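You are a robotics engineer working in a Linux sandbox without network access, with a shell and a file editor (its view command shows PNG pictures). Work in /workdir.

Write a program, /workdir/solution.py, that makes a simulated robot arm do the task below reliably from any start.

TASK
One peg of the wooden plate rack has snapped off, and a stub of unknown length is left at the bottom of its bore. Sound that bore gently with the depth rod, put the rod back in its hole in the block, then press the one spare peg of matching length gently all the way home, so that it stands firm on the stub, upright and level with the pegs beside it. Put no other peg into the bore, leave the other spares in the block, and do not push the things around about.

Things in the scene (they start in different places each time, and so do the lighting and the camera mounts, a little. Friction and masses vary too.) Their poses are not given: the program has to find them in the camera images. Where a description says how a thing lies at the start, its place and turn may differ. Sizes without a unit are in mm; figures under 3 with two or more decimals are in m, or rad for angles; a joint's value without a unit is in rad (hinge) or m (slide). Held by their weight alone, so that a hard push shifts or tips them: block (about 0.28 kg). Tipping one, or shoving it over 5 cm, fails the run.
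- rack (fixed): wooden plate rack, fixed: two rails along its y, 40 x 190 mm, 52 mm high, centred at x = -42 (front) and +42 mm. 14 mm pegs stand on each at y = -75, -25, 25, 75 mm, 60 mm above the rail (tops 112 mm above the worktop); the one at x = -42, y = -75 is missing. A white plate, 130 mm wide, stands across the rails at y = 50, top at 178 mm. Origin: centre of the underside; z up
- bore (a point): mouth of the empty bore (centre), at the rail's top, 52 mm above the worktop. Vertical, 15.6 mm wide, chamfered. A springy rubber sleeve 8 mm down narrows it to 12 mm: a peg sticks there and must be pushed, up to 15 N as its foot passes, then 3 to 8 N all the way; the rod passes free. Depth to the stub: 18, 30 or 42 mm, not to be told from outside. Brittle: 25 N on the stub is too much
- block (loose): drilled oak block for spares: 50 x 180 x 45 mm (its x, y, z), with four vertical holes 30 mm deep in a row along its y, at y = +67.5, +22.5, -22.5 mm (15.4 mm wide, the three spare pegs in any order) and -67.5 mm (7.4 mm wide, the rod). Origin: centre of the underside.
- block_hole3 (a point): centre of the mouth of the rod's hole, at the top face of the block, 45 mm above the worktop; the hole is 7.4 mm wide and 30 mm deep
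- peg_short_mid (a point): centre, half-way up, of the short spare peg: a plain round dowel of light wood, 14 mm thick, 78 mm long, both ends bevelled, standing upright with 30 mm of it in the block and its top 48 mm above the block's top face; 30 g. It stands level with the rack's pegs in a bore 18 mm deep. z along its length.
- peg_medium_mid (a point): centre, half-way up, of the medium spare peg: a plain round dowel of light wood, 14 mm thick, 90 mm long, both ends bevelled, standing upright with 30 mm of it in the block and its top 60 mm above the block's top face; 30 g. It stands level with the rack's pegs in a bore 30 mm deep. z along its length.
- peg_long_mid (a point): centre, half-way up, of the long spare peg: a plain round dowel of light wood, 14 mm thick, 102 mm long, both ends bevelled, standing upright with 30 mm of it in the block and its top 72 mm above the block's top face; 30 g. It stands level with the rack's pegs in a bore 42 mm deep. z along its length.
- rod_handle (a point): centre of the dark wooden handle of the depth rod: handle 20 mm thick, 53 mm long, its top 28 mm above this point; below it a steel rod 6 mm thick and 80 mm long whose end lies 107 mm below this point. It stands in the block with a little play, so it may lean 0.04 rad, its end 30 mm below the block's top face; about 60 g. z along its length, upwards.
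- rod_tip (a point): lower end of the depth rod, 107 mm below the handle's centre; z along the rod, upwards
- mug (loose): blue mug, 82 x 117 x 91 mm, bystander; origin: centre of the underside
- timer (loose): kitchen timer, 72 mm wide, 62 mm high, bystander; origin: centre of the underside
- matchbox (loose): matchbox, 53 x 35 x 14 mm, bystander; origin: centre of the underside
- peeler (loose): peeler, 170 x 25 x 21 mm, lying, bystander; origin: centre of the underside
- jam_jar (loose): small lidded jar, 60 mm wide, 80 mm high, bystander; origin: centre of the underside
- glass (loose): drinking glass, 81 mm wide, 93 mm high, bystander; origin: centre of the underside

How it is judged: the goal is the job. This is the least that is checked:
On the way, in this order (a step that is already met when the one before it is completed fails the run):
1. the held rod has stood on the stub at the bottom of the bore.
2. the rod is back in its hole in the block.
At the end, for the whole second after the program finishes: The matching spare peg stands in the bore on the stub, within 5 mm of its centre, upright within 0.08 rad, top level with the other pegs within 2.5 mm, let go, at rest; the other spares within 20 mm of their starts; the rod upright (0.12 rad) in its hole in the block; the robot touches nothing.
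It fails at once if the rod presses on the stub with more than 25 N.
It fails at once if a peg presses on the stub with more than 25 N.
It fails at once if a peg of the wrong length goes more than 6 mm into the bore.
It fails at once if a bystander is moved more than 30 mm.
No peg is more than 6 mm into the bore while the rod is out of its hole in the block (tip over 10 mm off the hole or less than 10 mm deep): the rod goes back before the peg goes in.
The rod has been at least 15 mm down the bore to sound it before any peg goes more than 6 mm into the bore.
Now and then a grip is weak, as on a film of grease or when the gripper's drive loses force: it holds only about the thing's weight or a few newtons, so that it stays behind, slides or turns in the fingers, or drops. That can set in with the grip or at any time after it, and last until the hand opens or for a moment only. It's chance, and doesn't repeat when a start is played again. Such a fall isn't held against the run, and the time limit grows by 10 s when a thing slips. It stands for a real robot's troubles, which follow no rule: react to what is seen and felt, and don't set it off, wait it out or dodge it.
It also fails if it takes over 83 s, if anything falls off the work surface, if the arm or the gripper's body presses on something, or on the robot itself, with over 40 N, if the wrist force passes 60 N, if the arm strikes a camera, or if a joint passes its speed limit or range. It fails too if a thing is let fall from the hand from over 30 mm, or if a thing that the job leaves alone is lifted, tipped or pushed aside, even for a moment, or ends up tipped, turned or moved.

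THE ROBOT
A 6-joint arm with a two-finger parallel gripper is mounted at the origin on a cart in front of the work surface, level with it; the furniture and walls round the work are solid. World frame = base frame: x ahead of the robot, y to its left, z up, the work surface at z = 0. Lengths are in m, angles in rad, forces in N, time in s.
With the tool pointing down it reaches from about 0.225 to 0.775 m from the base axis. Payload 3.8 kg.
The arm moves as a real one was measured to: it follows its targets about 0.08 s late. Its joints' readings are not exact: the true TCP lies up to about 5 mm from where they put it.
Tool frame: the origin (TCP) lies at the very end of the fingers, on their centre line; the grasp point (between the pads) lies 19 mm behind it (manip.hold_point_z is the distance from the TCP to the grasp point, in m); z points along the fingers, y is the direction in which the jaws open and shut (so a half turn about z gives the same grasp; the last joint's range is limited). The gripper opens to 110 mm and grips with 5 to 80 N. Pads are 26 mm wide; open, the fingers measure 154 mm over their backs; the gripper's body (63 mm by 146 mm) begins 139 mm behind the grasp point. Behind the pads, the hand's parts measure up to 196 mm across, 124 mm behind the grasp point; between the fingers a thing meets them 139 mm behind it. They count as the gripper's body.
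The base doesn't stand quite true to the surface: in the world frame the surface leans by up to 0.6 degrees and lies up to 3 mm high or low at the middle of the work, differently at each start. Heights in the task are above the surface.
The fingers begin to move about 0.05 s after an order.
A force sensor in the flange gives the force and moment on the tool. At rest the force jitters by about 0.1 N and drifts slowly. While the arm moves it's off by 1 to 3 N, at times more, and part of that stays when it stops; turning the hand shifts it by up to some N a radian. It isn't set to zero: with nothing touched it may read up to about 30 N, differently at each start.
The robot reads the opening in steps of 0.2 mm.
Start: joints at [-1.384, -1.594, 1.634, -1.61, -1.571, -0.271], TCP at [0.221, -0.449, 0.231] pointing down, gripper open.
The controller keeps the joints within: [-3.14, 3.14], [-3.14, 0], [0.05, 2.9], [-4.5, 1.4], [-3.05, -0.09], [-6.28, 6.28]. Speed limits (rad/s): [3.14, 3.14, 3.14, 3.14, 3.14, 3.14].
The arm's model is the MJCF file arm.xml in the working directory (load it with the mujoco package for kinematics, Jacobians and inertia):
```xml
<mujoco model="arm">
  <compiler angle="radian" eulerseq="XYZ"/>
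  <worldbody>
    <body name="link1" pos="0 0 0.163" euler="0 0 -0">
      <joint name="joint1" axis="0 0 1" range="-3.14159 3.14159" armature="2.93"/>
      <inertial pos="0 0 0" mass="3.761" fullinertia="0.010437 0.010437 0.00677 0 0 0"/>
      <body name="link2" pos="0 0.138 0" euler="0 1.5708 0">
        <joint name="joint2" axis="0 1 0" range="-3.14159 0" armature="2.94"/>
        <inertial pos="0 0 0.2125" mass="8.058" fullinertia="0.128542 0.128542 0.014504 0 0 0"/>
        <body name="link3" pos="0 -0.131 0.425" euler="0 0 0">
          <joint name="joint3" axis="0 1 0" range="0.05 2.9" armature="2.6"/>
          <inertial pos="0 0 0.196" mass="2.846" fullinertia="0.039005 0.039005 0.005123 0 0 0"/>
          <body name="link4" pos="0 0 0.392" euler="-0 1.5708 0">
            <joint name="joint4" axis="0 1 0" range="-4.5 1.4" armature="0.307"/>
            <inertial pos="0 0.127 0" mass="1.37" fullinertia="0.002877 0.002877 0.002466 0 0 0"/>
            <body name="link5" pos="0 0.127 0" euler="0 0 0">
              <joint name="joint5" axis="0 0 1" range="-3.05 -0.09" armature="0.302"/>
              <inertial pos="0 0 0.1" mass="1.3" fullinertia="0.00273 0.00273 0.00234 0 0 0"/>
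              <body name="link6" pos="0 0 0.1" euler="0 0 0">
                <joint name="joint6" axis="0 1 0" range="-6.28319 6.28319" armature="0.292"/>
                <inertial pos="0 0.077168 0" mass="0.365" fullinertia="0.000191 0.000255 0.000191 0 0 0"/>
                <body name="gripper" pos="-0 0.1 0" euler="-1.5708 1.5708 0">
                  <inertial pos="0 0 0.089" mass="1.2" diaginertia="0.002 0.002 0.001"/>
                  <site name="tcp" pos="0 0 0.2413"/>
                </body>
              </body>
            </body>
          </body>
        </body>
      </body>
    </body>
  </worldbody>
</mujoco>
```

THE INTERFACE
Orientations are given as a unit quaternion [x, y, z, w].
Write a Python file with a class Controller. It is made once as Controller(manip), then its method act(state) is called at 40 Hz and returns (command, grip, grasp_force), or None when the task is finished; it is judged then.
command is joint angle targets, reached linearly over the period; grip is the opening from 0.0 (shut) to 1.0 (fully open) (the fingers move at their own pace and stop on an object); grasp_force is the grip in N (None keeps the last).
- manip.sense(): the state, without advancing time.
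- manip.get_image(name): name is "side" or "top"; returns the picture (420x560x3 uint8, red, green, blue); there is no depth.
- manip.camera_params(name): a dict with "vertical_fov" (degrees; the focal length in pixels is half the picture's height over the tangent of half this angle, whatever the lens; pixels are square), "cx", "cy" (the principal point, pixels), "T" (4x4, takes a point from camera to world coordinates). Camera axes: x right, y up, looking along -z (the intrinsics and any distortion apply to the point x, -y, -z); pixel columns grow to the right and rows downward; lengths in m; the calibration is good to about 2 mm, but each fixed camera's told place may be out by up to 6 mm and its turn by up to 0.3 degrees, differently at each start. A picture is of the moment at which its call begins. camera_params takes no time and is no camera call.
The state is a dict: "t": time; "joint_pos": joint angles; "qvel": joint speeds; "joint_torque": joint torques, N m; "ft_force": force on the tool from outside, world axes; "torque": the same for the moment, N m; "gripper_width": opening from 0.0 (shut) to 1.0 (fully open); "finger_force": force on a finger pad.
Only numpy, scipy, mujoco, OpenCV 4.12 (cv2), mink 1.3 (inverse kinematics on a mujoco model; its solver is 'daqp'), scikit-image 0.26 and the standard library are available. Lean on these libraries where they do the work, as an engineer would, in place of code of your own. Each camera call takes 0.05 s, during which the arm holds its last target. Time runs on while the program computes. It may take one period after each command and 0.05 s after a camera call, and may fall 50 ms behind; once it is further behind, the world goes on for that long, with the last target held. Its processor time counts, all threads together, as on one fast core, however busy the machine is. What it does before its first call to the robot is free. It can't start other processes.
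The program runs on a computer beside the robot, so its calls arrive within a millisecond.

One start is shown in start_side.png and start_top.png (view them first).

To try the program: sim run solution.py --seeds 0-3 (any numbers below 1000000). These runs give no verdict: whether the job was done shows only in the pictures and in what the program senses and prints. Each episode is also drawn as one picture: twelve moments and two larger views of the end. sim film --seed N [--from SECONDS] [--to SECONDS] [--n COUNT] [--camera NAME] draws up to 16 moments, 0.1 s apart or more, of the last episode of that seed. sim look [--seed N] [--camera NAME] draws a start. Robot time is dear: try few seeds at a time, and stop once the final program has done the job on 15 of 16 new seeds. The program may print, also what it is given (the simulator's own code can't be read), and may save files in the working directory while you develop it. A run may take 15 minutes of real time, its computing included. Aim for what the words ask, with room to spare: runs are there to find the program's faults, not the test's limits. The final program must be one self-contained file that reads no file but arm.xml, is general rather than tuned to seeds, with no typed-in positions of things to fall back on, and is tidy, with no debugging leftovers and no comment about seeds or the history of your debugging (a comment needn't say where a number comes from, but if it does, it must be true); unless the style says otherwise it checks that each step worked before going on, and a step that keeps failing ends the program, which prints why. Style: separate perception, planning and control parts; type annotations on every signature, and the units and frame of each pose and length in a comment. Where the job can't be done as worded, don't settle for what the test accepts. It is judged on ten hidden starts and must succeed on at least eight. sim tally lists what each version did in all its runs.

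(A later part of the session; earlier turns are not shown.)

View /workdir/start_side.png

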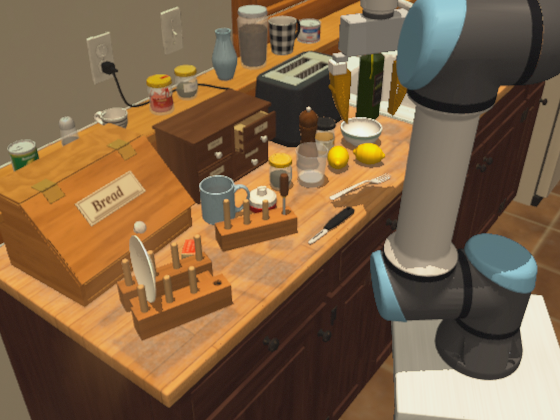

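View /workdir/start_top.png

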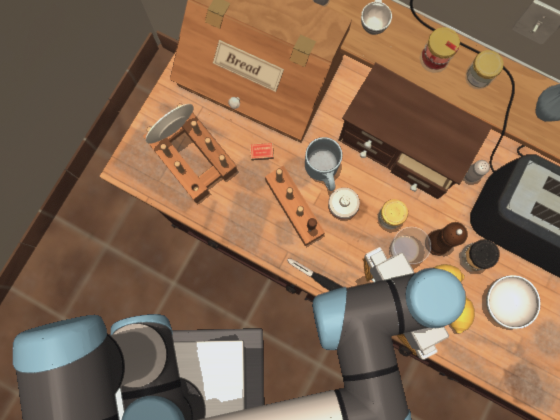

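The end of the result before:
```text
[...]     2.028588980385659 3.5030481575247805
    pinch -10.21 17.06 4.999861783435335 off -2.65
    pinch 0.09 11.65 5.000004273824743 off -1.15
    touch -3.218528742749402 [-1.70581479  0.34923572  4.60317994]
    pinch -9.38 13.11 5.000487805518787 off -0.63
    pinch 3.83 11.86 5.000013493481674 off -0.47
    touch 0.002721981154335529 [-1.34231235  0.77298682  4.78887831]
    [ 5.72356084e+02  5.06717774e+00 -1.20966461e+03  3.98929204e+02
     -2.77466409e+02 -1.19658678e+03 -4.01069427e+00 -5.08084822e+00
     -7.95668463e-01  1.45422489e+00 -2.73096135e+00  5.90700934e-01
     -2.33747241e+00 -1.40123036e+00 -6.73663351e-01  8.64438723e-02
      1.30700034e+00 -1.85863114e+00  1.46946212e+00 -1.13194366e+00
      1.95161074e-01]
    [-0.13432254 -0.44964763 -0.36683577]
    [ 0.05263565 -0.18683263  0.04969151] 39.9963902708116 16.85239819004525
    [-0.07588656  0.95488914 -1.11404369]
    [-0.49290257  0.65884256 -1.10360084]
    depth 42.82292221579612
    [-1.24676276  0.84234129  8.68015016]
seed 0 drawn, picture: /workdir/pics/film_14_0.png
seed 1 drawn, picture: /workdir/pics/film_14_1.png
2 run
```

View /workdir/pics/film_14_0.png

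```bash
cd /workdir; ls data; python -c "import matplotlib; print(matplotlib.__version__)"; cat > t2.py <<'E'
import pickle,glob,numpy as np,cv2,itertools
np.set_printoptions(precision=2,suppress=True,linewidth=200)
log,imgs,x=pickle.load(open(glob.glob('data/e1*')[0],'rb'))
seen={}
for tag,g in itertools.groupby(log,key=lambda r:r[0]):
    a=np.array([r[1] for r in g]);seen[tag]=seen.get(tag,0)+1
    if tag in('pinch','touch','grip','sound') and seen[tag]<=(2 if tag=='pinch' else 1):
        print(tag)
        sl={'pinch':a[18:-8],'touch':a[-30:],'grip':a[18::2],'sound':np.vstack([a[:-60:12],a[-60:-28]])}[tag]
        for r in sl: print(round(r[0],2),round(r[3]*1000,2),(r[4:7]-r[1:4])*1000,r[7:10]-a[0,7:10],r[13:15]*1000,round(r[15],1))
t=[cv2.resize(v[1][90:340,130:350],None,fx=2.2,fy=2.2,interpolation=cv2.INTER_CUBIC) for v in imgs.values()]
cv2.imwrite('m.png',np.vstack([np.hstack(t[:4]),np.hstack(t[4:8])])[...,::-1])
E
python t2.py
```

View /workdir/m.png

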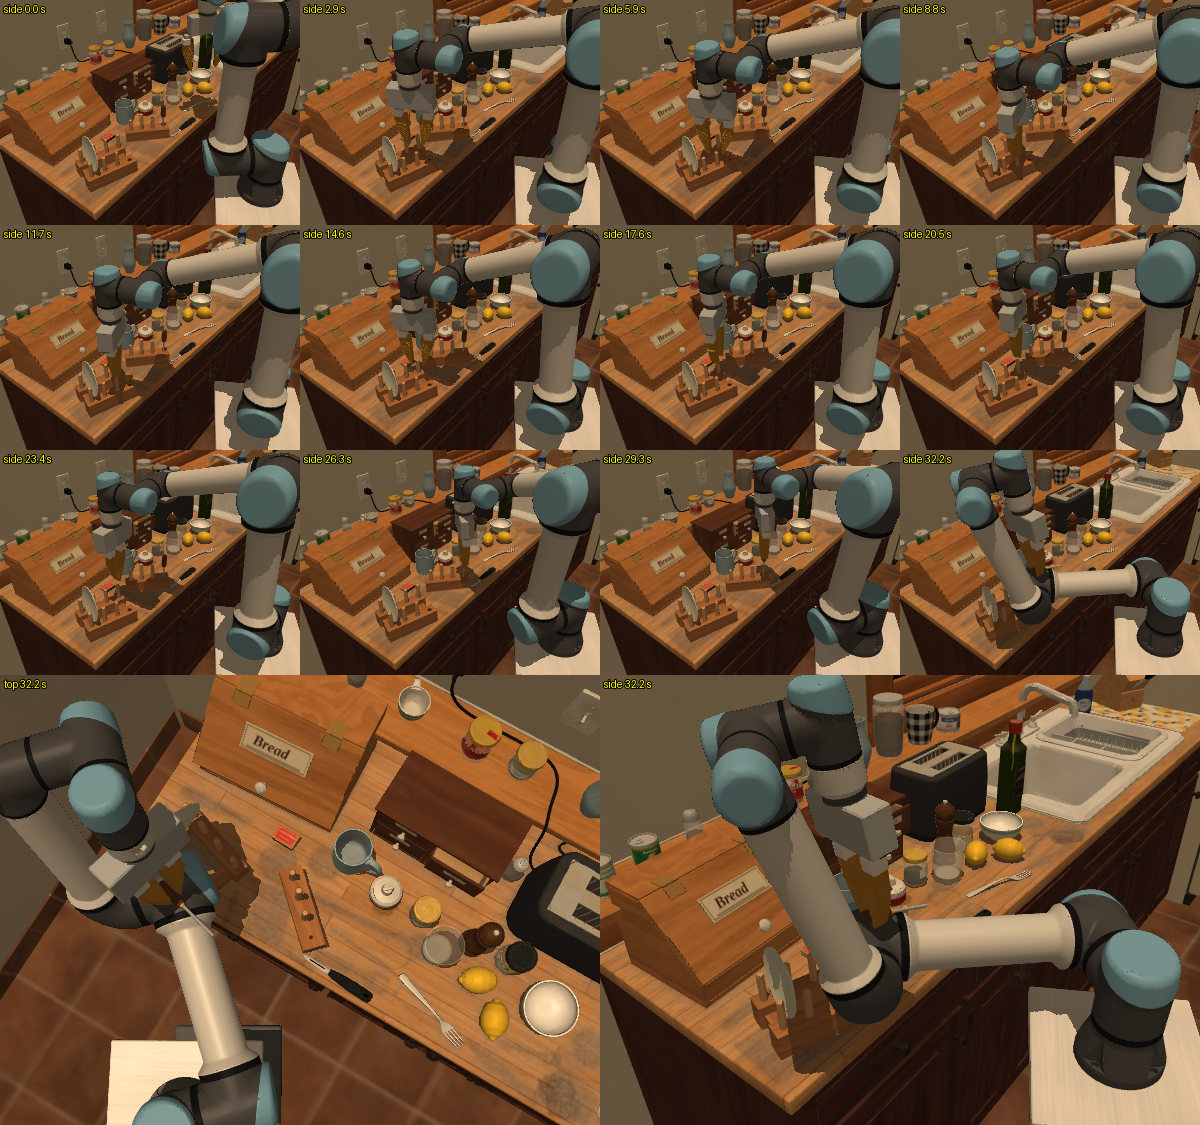

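```text
e1_57235.pkl
s0.pkl
s1.pkl
s10.pkl
s11.pkl
s2.pkl
s3.pkl
s4.pkl
s5.pkl
s6.pkl
s7.pkl
s8.pkl
s9.pkl
pinch
4.62 93.06 [-0. -0. -0.] [ 0.17 -0.04  0.05] [26.   30.38] 0.0
4.64 93.06 [-0. -0. -0.] [ 0.11 -0.03  0.14] [25.   29.54] 0.0
4.67 93.06 [-0. -0. -0.] [ 0.06 -0.1   0.11] [24.  28.5] 0.0
4.69 93.06 [ 0. -0.  0.] [ 0.05 -0.07  0.07] [23.   27.46] 0.0
4.72 93.06 [-0. -0. -0.] [ 0.08  0.12 -0.02] [22.   26.42] 0.0
4.74 93.06 [ 0. -0.  0.] [ 0.31 -0.13  0.07] [21.   25.38] 0.0
4.77 93.06 [ 0. -0.  0.] [ 0.14  0.34 -0.04] [20.   24.34] 0.0
4.79 93.06 [ 0. -0.  0.] [0.09 0.08 0.2 ] [19.   23.51] 0.0
4.82 93.06 [ 0. -0.  0.] [ 0.23  0.25 -0.05] [18.   22.47] 0.0
4.84 93.06 [ 0.02 -0.01  0.01] [ 0.97 -0.37 -0.06] [17.   21.43] 0.4
4.87 93.06 [ 0.1  -0.05  0.04] [ 2.44 -1.03 -0.15] [16.   20.39] 1.1
4.89 93.06 [ 0.24 -0.12  0.1 ] [ 4.43 -1.83 -1.05] [15.   19.56] 2.3
4.92 93.06 [ 0.48 -0.24  0.19] [ 7.41 -3.11 -3.14] [14.   18.52] 3.9
4.94 93.06 [ 0.75 -0.37  0.28] [10.21 -4.02 -4.16] [13.   17.68] 5.0
4.97 93.06 [ 0.91 -0.46  0.33] [ 9.71 -4.25 -4.67] [12.   17.27] 5.0
4.99 93.06 [ 0.97 -0.49  0.34] [ 9.56 -4.07 -4.62] [11.   17.06] 5.0
5.02 93.06 [ 0.98 -0.5   0.33] [ 9.64 -3.81 -4.5 ] [10.   17.06] 5.0
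5.04 93.06 [ 0.98 -0.5   0.32] [ 9.59 -3.71 -4.25] [ 9.   17.06] 5.0
5.07 93.06 [ 0.99 -0.51  0.32] [ 9.65 -3.97 -4.31] [ 8.   17.06] 5.0
5.09 93.06 [ 0.99 -0.51  0.32] [ 9.58 -3.8  -4.26] [ 8.   17.06] 5.0
5.12 93.06 [ 0.99 -0.51  0.32] [ 9.78 -3.73 -4.23] [ 8.   17.06] 5.0
5.14 93.06 [ 1.   -0.51  0.33] [ 9.73 -3.85 -4.27] [ 8.   17.06] 5.0
5.17 93.06 [ 1.   -0.51  0.32] [ 9.6  -3.66 -4.5 ] [ 8.   17.06] 5.0
5.19 93.06 [ 1.   -0.51  0.32] [ 9.59 -3.76 -4.16] [ 8.   17.06] 5.0
5.22 93.06 [ 1.   -0.51  0.32] [ 9.63 -3.7  -4.26] [ 8.   17.06] 5.0
5.24 93.06 [ 1.   -0.51  0.32] [ 9.41 -3.72 -4.3 ] [ 8.   17.06] 5.0
5.27 93.06 [ 1.   -0.51  0.33] [ 9.58 -3.56 -4.28] [ 8.   17.06] 5.0
5.29 93.06 [ 1.   -0.51  0.32] [ 9.49 -3.68 -4.3 ] [ 8.   17.06] 5.0
5.32 93.06 [ 1.   -0.51  0.32] [ 9.72 -3.77 -4.08] [ 8.   17.06] 5.0
5.34 93.06 [ 1.   -0.51  0.32] [ 9.73 -3.7  -4.38] [ 8.   17.06] 5.0
5.37 93.06 [ 1.   -0.51  0.32] [ 9.74 -3.62 -4.11] [45.   17.06] 5.0
5.39 93.06 [ 1.   -0.51  0.32] [ 9.63 -3.66 -4.39] [45.   17.06] 5.0
5.42 93.06 [ 1.   -0.51  0.32] [ 9.79 -3.66 -4.36] [45.   17.06] 5.0
pinch
8.37 92.85 [-0.  0. -0.] [-0.01 -0.06  0.21] [26.   30.38] 0.0
8.39 92.85 [0.   0.   0.01] [ 0.22 -0.13  0.07] [25.   29.54] 0.0
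8.42 92.85 [ 0.   -0.01  0.01] [ 0.15 -0.06  0.17] [24.  28.5] 0.0
8.44 92.85 [ 0.  0. -0.] [0.02 0.09 0.09] [23.   27.46] 0.0
8.47 92.85 [ 0.  0. -0.] [ 0.21 -0.1   0.12] [22.   26.42] 0.0
8.49 92.85 [ 0.  0. -0.] [0.31 0.07 0.05] [21.   25.38] 0.0
8.52 92.85 [ 0.  0. -0.] [-0.04 -0.05  0.22] [20.   24.34] 0.0
8.54 92.85 [ 0.  0. -0.] [0.09 0.04 0.04] [19.   23.51] 0.0
8.57 92.85 [0.   0.   0.01] [-0.03 -0.04  0.05] [18.   22.47] 0.0
8.59 92.85 [-0.  0. -0.] [ 0.22 -0.04  0.14] [17.   21.43] 0.0
8.62 92.85 [0. 0. 0.] [ 0.04 -0.06  0.15] [16.   20.39] 0.0
8.64 92.85 [ 0.  0. -0.] [ 0.07 -0.07  0.16] [15.   19.35] 0.0
8.67 92.85 [-0.    0.   -0.01] [-0.01  0.09  0.17] [14.   18.52] 0.0
8.69 92.85 [ 0.  0. -0.] [ 0.09 -0.08  0.09] [13.   17.48] 0.0
8.72 92.85 [0.   0.   0.01] [0.06 0.03 0.02] [12.   16.44] 0.0
8.74 92.85 [-0.  0. -0.] [ 0.15 -0.05  0.15] [11.  15.4] 0.0
8.77 92.85 [-0.    0.   -0.01] [ 0.25 -0.18  0.23] [10.   14.36] 0.0
8.79 92.85 [0.   0.01 0.01] [0.18 0.24 0.13] [ 9.   13.52] 0.2
8.82 92.85 [ 0.    0.01 -0.01] [ 0.03 -0.1   0.26] [ 8.   12.48] 1.7
8.84 92.85 [0.01 0.02 0.  ] [0.28 0.22 0.24] [ 8.   11.44] 5.4
8.87 92.85 [0.01 0.03 0.  ] [0.06 0.14 0.32] [ 8.   11.65] 5.0
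8.89 92.85 [0.01 0.02 0.  ] [ 0.3  -0.07  0.19] [ 8.   11.65] 5.0
8.92 92.85 [ 0.    0.02 -0.01] [0.04 0.2  0.09] [ 8.   11.65] 5.0
8.94 92.85 [0.01 0.02 0.  ] [ 0.04 -0.01  0.31] [ 8.   11.65] 5.0
8.97 92.85 [0.01 0.02 0.  ] [0.23 0.1  0.27] [ 8.   11.65] 5.0
8.99 92.85 [0.01 0.03 0.  ] [0.2  0.28 0.1 ] [ 8.   11.65] 5.0
9.02 92.85 [0.01 0.03 0.  ] [0.21 0.16 0.14] [ 8.   11.65] 5.0
9.04 92.85 [0.01 0.03 0.  ] [0.1  0.11 0.12] [ 8.   11.65] 5.0
9.07 92.85 [0.01 0.02 0.  ] [0.01 0.27 0.13] [ 8.   11.65] 5.0
9.09 92.85 [0.01 0.03 0.  ] [0.1  0.12 0.13] [ 8.   11.65] 5.0
9.12 92.85 [0.01 0.02 0.  ] [0.19 0.09 0.18] [45.   11.65] 5.0
9.14 92.85 [0.01 0.02 0.01] [0.29 0.26 0.2 ] [45.   11.65] 5.0
9.17 92.85 [ 0.    0.02 -0.01] [-0.   -0.04  0.12] [45.   11.65] 5.0
touch
12.12 110.56 [-0.    0.    0.74] [-0.01 -0.53  0.33] [0.   0.42] 0.0
12.14 110.36 [-0.    0.    0.73] [-0.18 -0.46  0.21] [0.   0.42] 0.0
12.17 110.16 [-0.    0.    0.74] [-0.08 -0.49  0.08] [0.   0.42] 0.0
12.19 109.96 [-0.    0.    0.74] [-0.2  -0.29  0.45] [0.   0.42] 0.0
12.22 109.76 [-0.    0.    0.74] [ 0.13 -0.29  0.5 ] [0.   0.42] 0.0
12.24 109.56 [-0.    0.    0.74] [-0.24 -0.26  0.69] [0.   0.42] 0.0
12.27 109.36 [-0.   -0.    0.74] [-0.19 -0.22  0.23] [0.   0.42] 0.0
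12.29 109.16 [0.   0.   0.74] [-0.14 -0.33  0.86] [0.   0.42] 0.0
12.32 108.96 [0.   0.   0.74] [-0.25 -0.51  0.54] [0.   0.42] 0.0
12.34 108.76 [-0.   -0.    0.74] [-0.03 -0.67  0.48] [0.   0.42] 0.0
12.37 108.56 [-0.    0.    0.74] [-0.41 -0.55  0.39] [0.   0.42] 0.0
12.39 108.36 [-0.    0.    0.74] [-0.06 -0.69  0.42] [0.   0.42] 0.0
12.42 108.16 [0.   0.   0.74] [-0.41 -0.71  0.94] [0.   0.42] 0.0
12.44 107.96 [0.   0.   0.75] [-0.31 -0.66  1.01] [0.   0.42] 0.0
12.47 107.76 [-0.    0.    0.74] [-0.38 -0.25  1.12] [0.   0.42] 0.0
12.49 107.56 [-0.    0.    0.74] [-0.49 -0.23  1.13] [0.   0.42] 0.0
12.52 107.36 [-0.    0.    0.74] [-0.64 -0.07  1.48] [0.   0.42] 0.0
12.54 107.16 [ 0.   -0.    0.74] [-0.55 -0.18  1.28] [0.   0.42] 0.2
12.57 106.96 [ 0.01 -0.    0.75] [-0.36 -0.17  2.  ] [0.   0.42] 0.5
12.59 106.96 [ 0.03 -0.01  0.58] [-0.46  0.41  2.68] [0.   0.42] 0.9
12.62 106.96 [ 0.07 -0.01  0.43] [-0.65  0.09  3.76] [0.   0.42] 1.3
12.64 106.96 [ 0.09 -0.02  0.31] [-1.15  0.17  4.27] [0.   0.42] 1.7
12.67 106.96 [ 0.1  -0.02  0.26] [-1.24  0.26  4.81] [0.   0.42] 1.9
12.69 106.96 [ 0.12 -0.02  0.24] [-1.43  0.42  5.16] [0.   0.42] 1.9
12.72 106.96 [ 0.13 -0.02  0.25] [-1.51  0.25  4.99] [0.   0.42] 1.9
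12.74 106.96 [ 0.14 -0.03  0.26] [-1.5   0.12  4.98] [0.   0.42] 1.9
12.77 106.96 [ 0.13 -0.02  0.26] [-1.57  0.17  4.93] [0.   0.42] 1.9
12.79 106.96 [ 0.14 -0.02  0.26] [-1.52  0.41  4.84] [0.   0.42] 1.9
12.82 106.96 [ 0.14 -0.03  0.26] [-1.37  0.31  4.81] [0.   0.42] 1.8
12.84 106.96 [ 0.14 -0.03  0.27] [-1.37  0.34  4.63] [0.   0.42] 1.8
grip
27.04 103.87 [-0. -0. -0.] [ 0.02 -0.03  0.15] [28.75 32.04] 0.0
27.09 103.87 [-0.  0.  0.] [-0.03  0.04  0.01] [27.25 30.58] 0.0
27.14 103.87 [-0.  0.  0.] [-0.06  0.06  0.01] [25.75 29.13] 0.0
27.19 103.87 [-0.  0. -0.] [0.03 0.11 0.25] [24.25 27.67] 0.0
27.24 103.87 [-0.  0. -0.] [0.01 0.11 0.16] [22.75 26.01] 0.0
27.29 103.87 [ 0. -0.  0.] [ 0.17  0.11 -0.02] [21.25 24.55] 0.0
27.34 103.87 [-0.  0. -0.] [0.12 0.14 0.17] [19.75 23.09] 0.0
27.39 103.87 [-0.  0.  0.] [-0.04  0.02 -0.  ] [18.25 21.64] 0.0
27.44 103.87 [ 0.   -0.01 -0.  ] [-0.24  0.39  0.35] [16.75 20.18] 0.3
27.49 103.87 [ 0.01 -0.03  0.01] [-0.08 -0.46 -0.26] [15.25 18.72] 4.6
27.54 103.87 [ 0.02 -0.05  0.02] [ 0.32 -0.38 -0.27] [13.75 18.52] 5.0
27.59 103.87 [ 0.01 -0.05  0.02] [ 0.06 -0.57 -0.35] [12.25 18.52] 5.0
27.64 103.87 [ 0.02 -0.05  0.02] [ 0.09 -0.43 -0.38] [11.5  18.52] 5.0
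27.69 103.87 [ 0.01 -0.05  0.02] [ 0.   -0.37 -0.15] [11.5  18.52] 5.0
27.74 103.87 [ 0.02 -0.05  0.02] [-0.02 -0.54  0.04] [11.5  18.52] 5.0
27.79 103.87 [ 0.01 -0.06  0.02] [ 0.18 -0.43 -0.18] [11.5  18.52] 5.0
27.84 103.87 [ 0.01 -0.05  0.02] [ 0.04 -0.46 -0.31] [11.5  18.52] 5.0
27.89 103.87 [ 0.01 -0.05  0.02] [-0.   -0.42 -0.14] [11.5  18.52] 5.0
27.94 103.87 [ 0.03 -0.09  0.03] [-0.23  0.1  -0.08] [ 0.   16.85] 40.0
27.99 103.87 [ 0.   -0.02  0.01] [-0.05 -0.    0.2 ] [ 0.   16.85] 40.0
28.04 103.87 [ 0.01 -0.02  0.01] [-0.11 -0.03  0.08] [ 0.   16.85] 40.0
28.09 103.87 [ 0.   -0.02  0.01] [-0.22 -0.08  0.19] [ 0.   16.85] 40.0
28.14 103.87 [ 0.01 -0.02  0.01] [-0.04 -0.29  0.13] [ 0.   16.85] 40.0
28.19 103.87 [ 0.   -0.02  0.01] [-0.01  0.06  0.16] [ 0.   16.85] 40.0
28.24 103.87 [ 0.01 -0.02  0.01] [-0.21 -0.11  0.12] [ 0.   16.85] 40.0
28.29 103.87 [ 0.01 -0.02  0.01] [ 0.04 -0.28  0.27] [ 0.   16.85] 40.0
sound
34.17 147.59 [-0.03  0.01  0.21] [0. 0. 0.] [ 0.   16.85] 40.0
34.47 144.59 [-0.03  0.01  0.89] [-0.63 -0.52  0.44] [ 0.   16.85] 40.0
34.77 141.59 [-0.03  0.01  0.89] [-0.46 -0.42  0.02] [ 0.   16.85] 40.0
35.07 138.59 [-0.03  0.01  0.89] [-0.03 -0.04  0.55] [ 0.   16.85] 40.0
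35.37 135.59 [-0.03  0.    0.88] [-0.65  0.09  0.21] [ 0.   16.85] 40.0
35.67 132.59 [-0.03  0.01  0.89] [-0.12  0.21  0.54] [ 0.   16.85] 40.0
35.97 129.59 [-0.03  0.    0.89] [-0.57  0.05  0.82] [ 0.   16.85] 40.0
36.27 126.59 [-0.04  0.02  0.89] [-0.87  0.23  0.54] [ 0.   16.85] 40.0
36.57 123.59 [-0.03  0.01  0.89] [-0.08 -0.02 -0.16] [ 0.   16.85] 40.0
36.87 120.59 [-0.03  0.01  0.89] [-0.27 -0.47  0.37] [ 0.   16.85] 40.0
37.17 117.59 [-0.03  0.01  0.89] [-0.18  0.11  0.27] [ 0.   16.85] 40.0
37.47 114.59 [-0.03  0.01  0.89] [-0.03 -0.03  0.36] [ 0.   16.85] 40.0
37.77 111.59 [-0.03  0.01  0.89] [-0.24 -0.29  0.07] [ 0.   16.85] 40.0
38.07 108.59 [-0.03  0.01  0.89] [-0.38  0.43 -0.01] [ 0.   16.85] 40.0
38.37 105.59 [-0.03  0.01  0.89] [ 0.2  -0.64  0.49] [ 0.   16.85] 40.0
38.67 102.59 [-0.03  0.01  0.89] [0.   0.35 0.54] [ 0.   16.85] 40.0
38.89 100.34 [-0.03  0.01  0.89] [-0.26 -0.09 -0.01] [ 0.   16.85] 40.0
38.92 100.09 [-0.03  0.01  0.89] [-0.27 -0.01  0.25] [ 0.   16.85] 40.0
38.94 99.84 [-0.03  0.01  0.89] [-0.4   0.27  0.39] [ 0.   16.85] 40.0
38.97 99.59 [-0.04  0.01  0.89] [-0.08 -0.08  0.52] [ 0.   16.85] 40.0
38.99 99.34 [-0.03  0.01  0.89] [-0.02 -0.22  0.47] [ 0.   16.85] 40.0
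39.02 99.09 [-0.03  0.01  0.89] [-0.48  0.11  0.45] [ 0.   16.85] 40.0
39.04 98.84 [-0.04  0.01  0.88] [0.11 0.37 0.56] [ 0.   16.85] 40.0
39.07 98.59 [-0.03  0.01  0.89] [-0.19  0.13  0.35] [ 0.   16.85] 40.0
39.09 98.34 [-0.03  0.    0.89] [-0.28  0.53  0.69] [ 0.   16.85] 40.0
39.12 98.09 [-0.03  0.01  0.88] [-0.37  0.36  0.74] [ 0.   16.85] 40.0
39.14 97.84 [-0.03  0.01  0.89] [-0.45  0.35  0.61] [ 0.   16.85] 40.0
39.17 97.59 [-0.03  0.01  0.89] [-0.43  0.49  0.36] [ 0.   16.85] 40.0
39.19 97.34 [-0.03  0.01  0.89] [-0.1   0.46  0.66] [ 0.   16.85] 40.0
39.22 97.09 [-0.03  0.01  0.89] [-0.58  0.42  0.6 ] [ 0.   16.85] 40.0
39.24 96.84 [-0.03  0.    0.89] [-0.6   0.5   0.44] [ 0.   16.85] 40.0
39.27 96.59 [-0.03  0.01  0.89] [-0.58  0.29  0.37] [ 0.   16.85] 40.0
39.29 96.34 [-0.03  0.01  0.89] [-0.45  0.21  0.16] [ 0.   16.85] 40.0
39.32 96.34 [0.01 0.01 0.68] [-0.56  0.45  5.04] [ 0.   16.85] 40.0
39.34 96.34 [ 0.16 -0.02  0.59] [-0.74  0.84  7.62] [ 0.   16.85] 40.0
39.37 96.34 [ 0.28 -0.04  0.54] [-0.97  0.59  8.85] [ 0.   16.85] 40.0
39.39 96.34 [ 0.34 -0.04  0.53] [-1.34  0.79  9.2 ] [ 0.   16.85] 40.0
39.42 96.34 [ 0.36 -0.03  0.52] [-1.54  0.67  9.16] [ 0.   16.85] 40.0
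39.44 96.34 [ 0.38 -0.04  0.53] [-1.38  0.7   8.93] [ 0.   16.85] 40.0
39.47 96.34 [ 0.38 -0.04  0.52] [-1.61  0.59  8.94] [ 0.   16.85] 40.0
39.49 96.34 [ 0.38 -0.03  0.53] [-1.56  0.62  8.74] [ 0.   16.85] 40.0
39.52 96.34 [ 0.38 -0.03  0.54] [-1.44  0.45  8.86] [ 0.   16.85] 40.0
39.54 96.34 [ 0.38 -0.03  0.54] [-1.41  0.66  8.75] [ 0.   16.85] 40.0
39.57 96.34 [ 0.38 -0.03  0.53] [-1.52  0.75  8.77] [ 0.   16.85] 40.0
39.59 96.36 [ 0.38 -0.03  0.52] [-1.4   0.81  8.79] [ 0.   16.85] 40.0
39.72 96.46 [ 0.38 -0.03  0.42] [-1.39  0.58  8.79] [ 0.   16.85] 40.0
39.74 96.71 [ 0.38 -0.03  0.18] [-1.51  0.62  8.57] [ 0.   16.85] 40.0
39.77 97.17 [ 0.36 -0.03 -0.27] [-1.31  0.72  8.  ] [ 0.   16.85] 40.0
Traceback (most recent call last):
  File "<string>", line 1, in <module>
    import matplotlib; print(matplotlib.__version__)
    ^^^^^^^^^^^^^^^^^
ModuleNotFoundError: No module named 'matplotlib'
```

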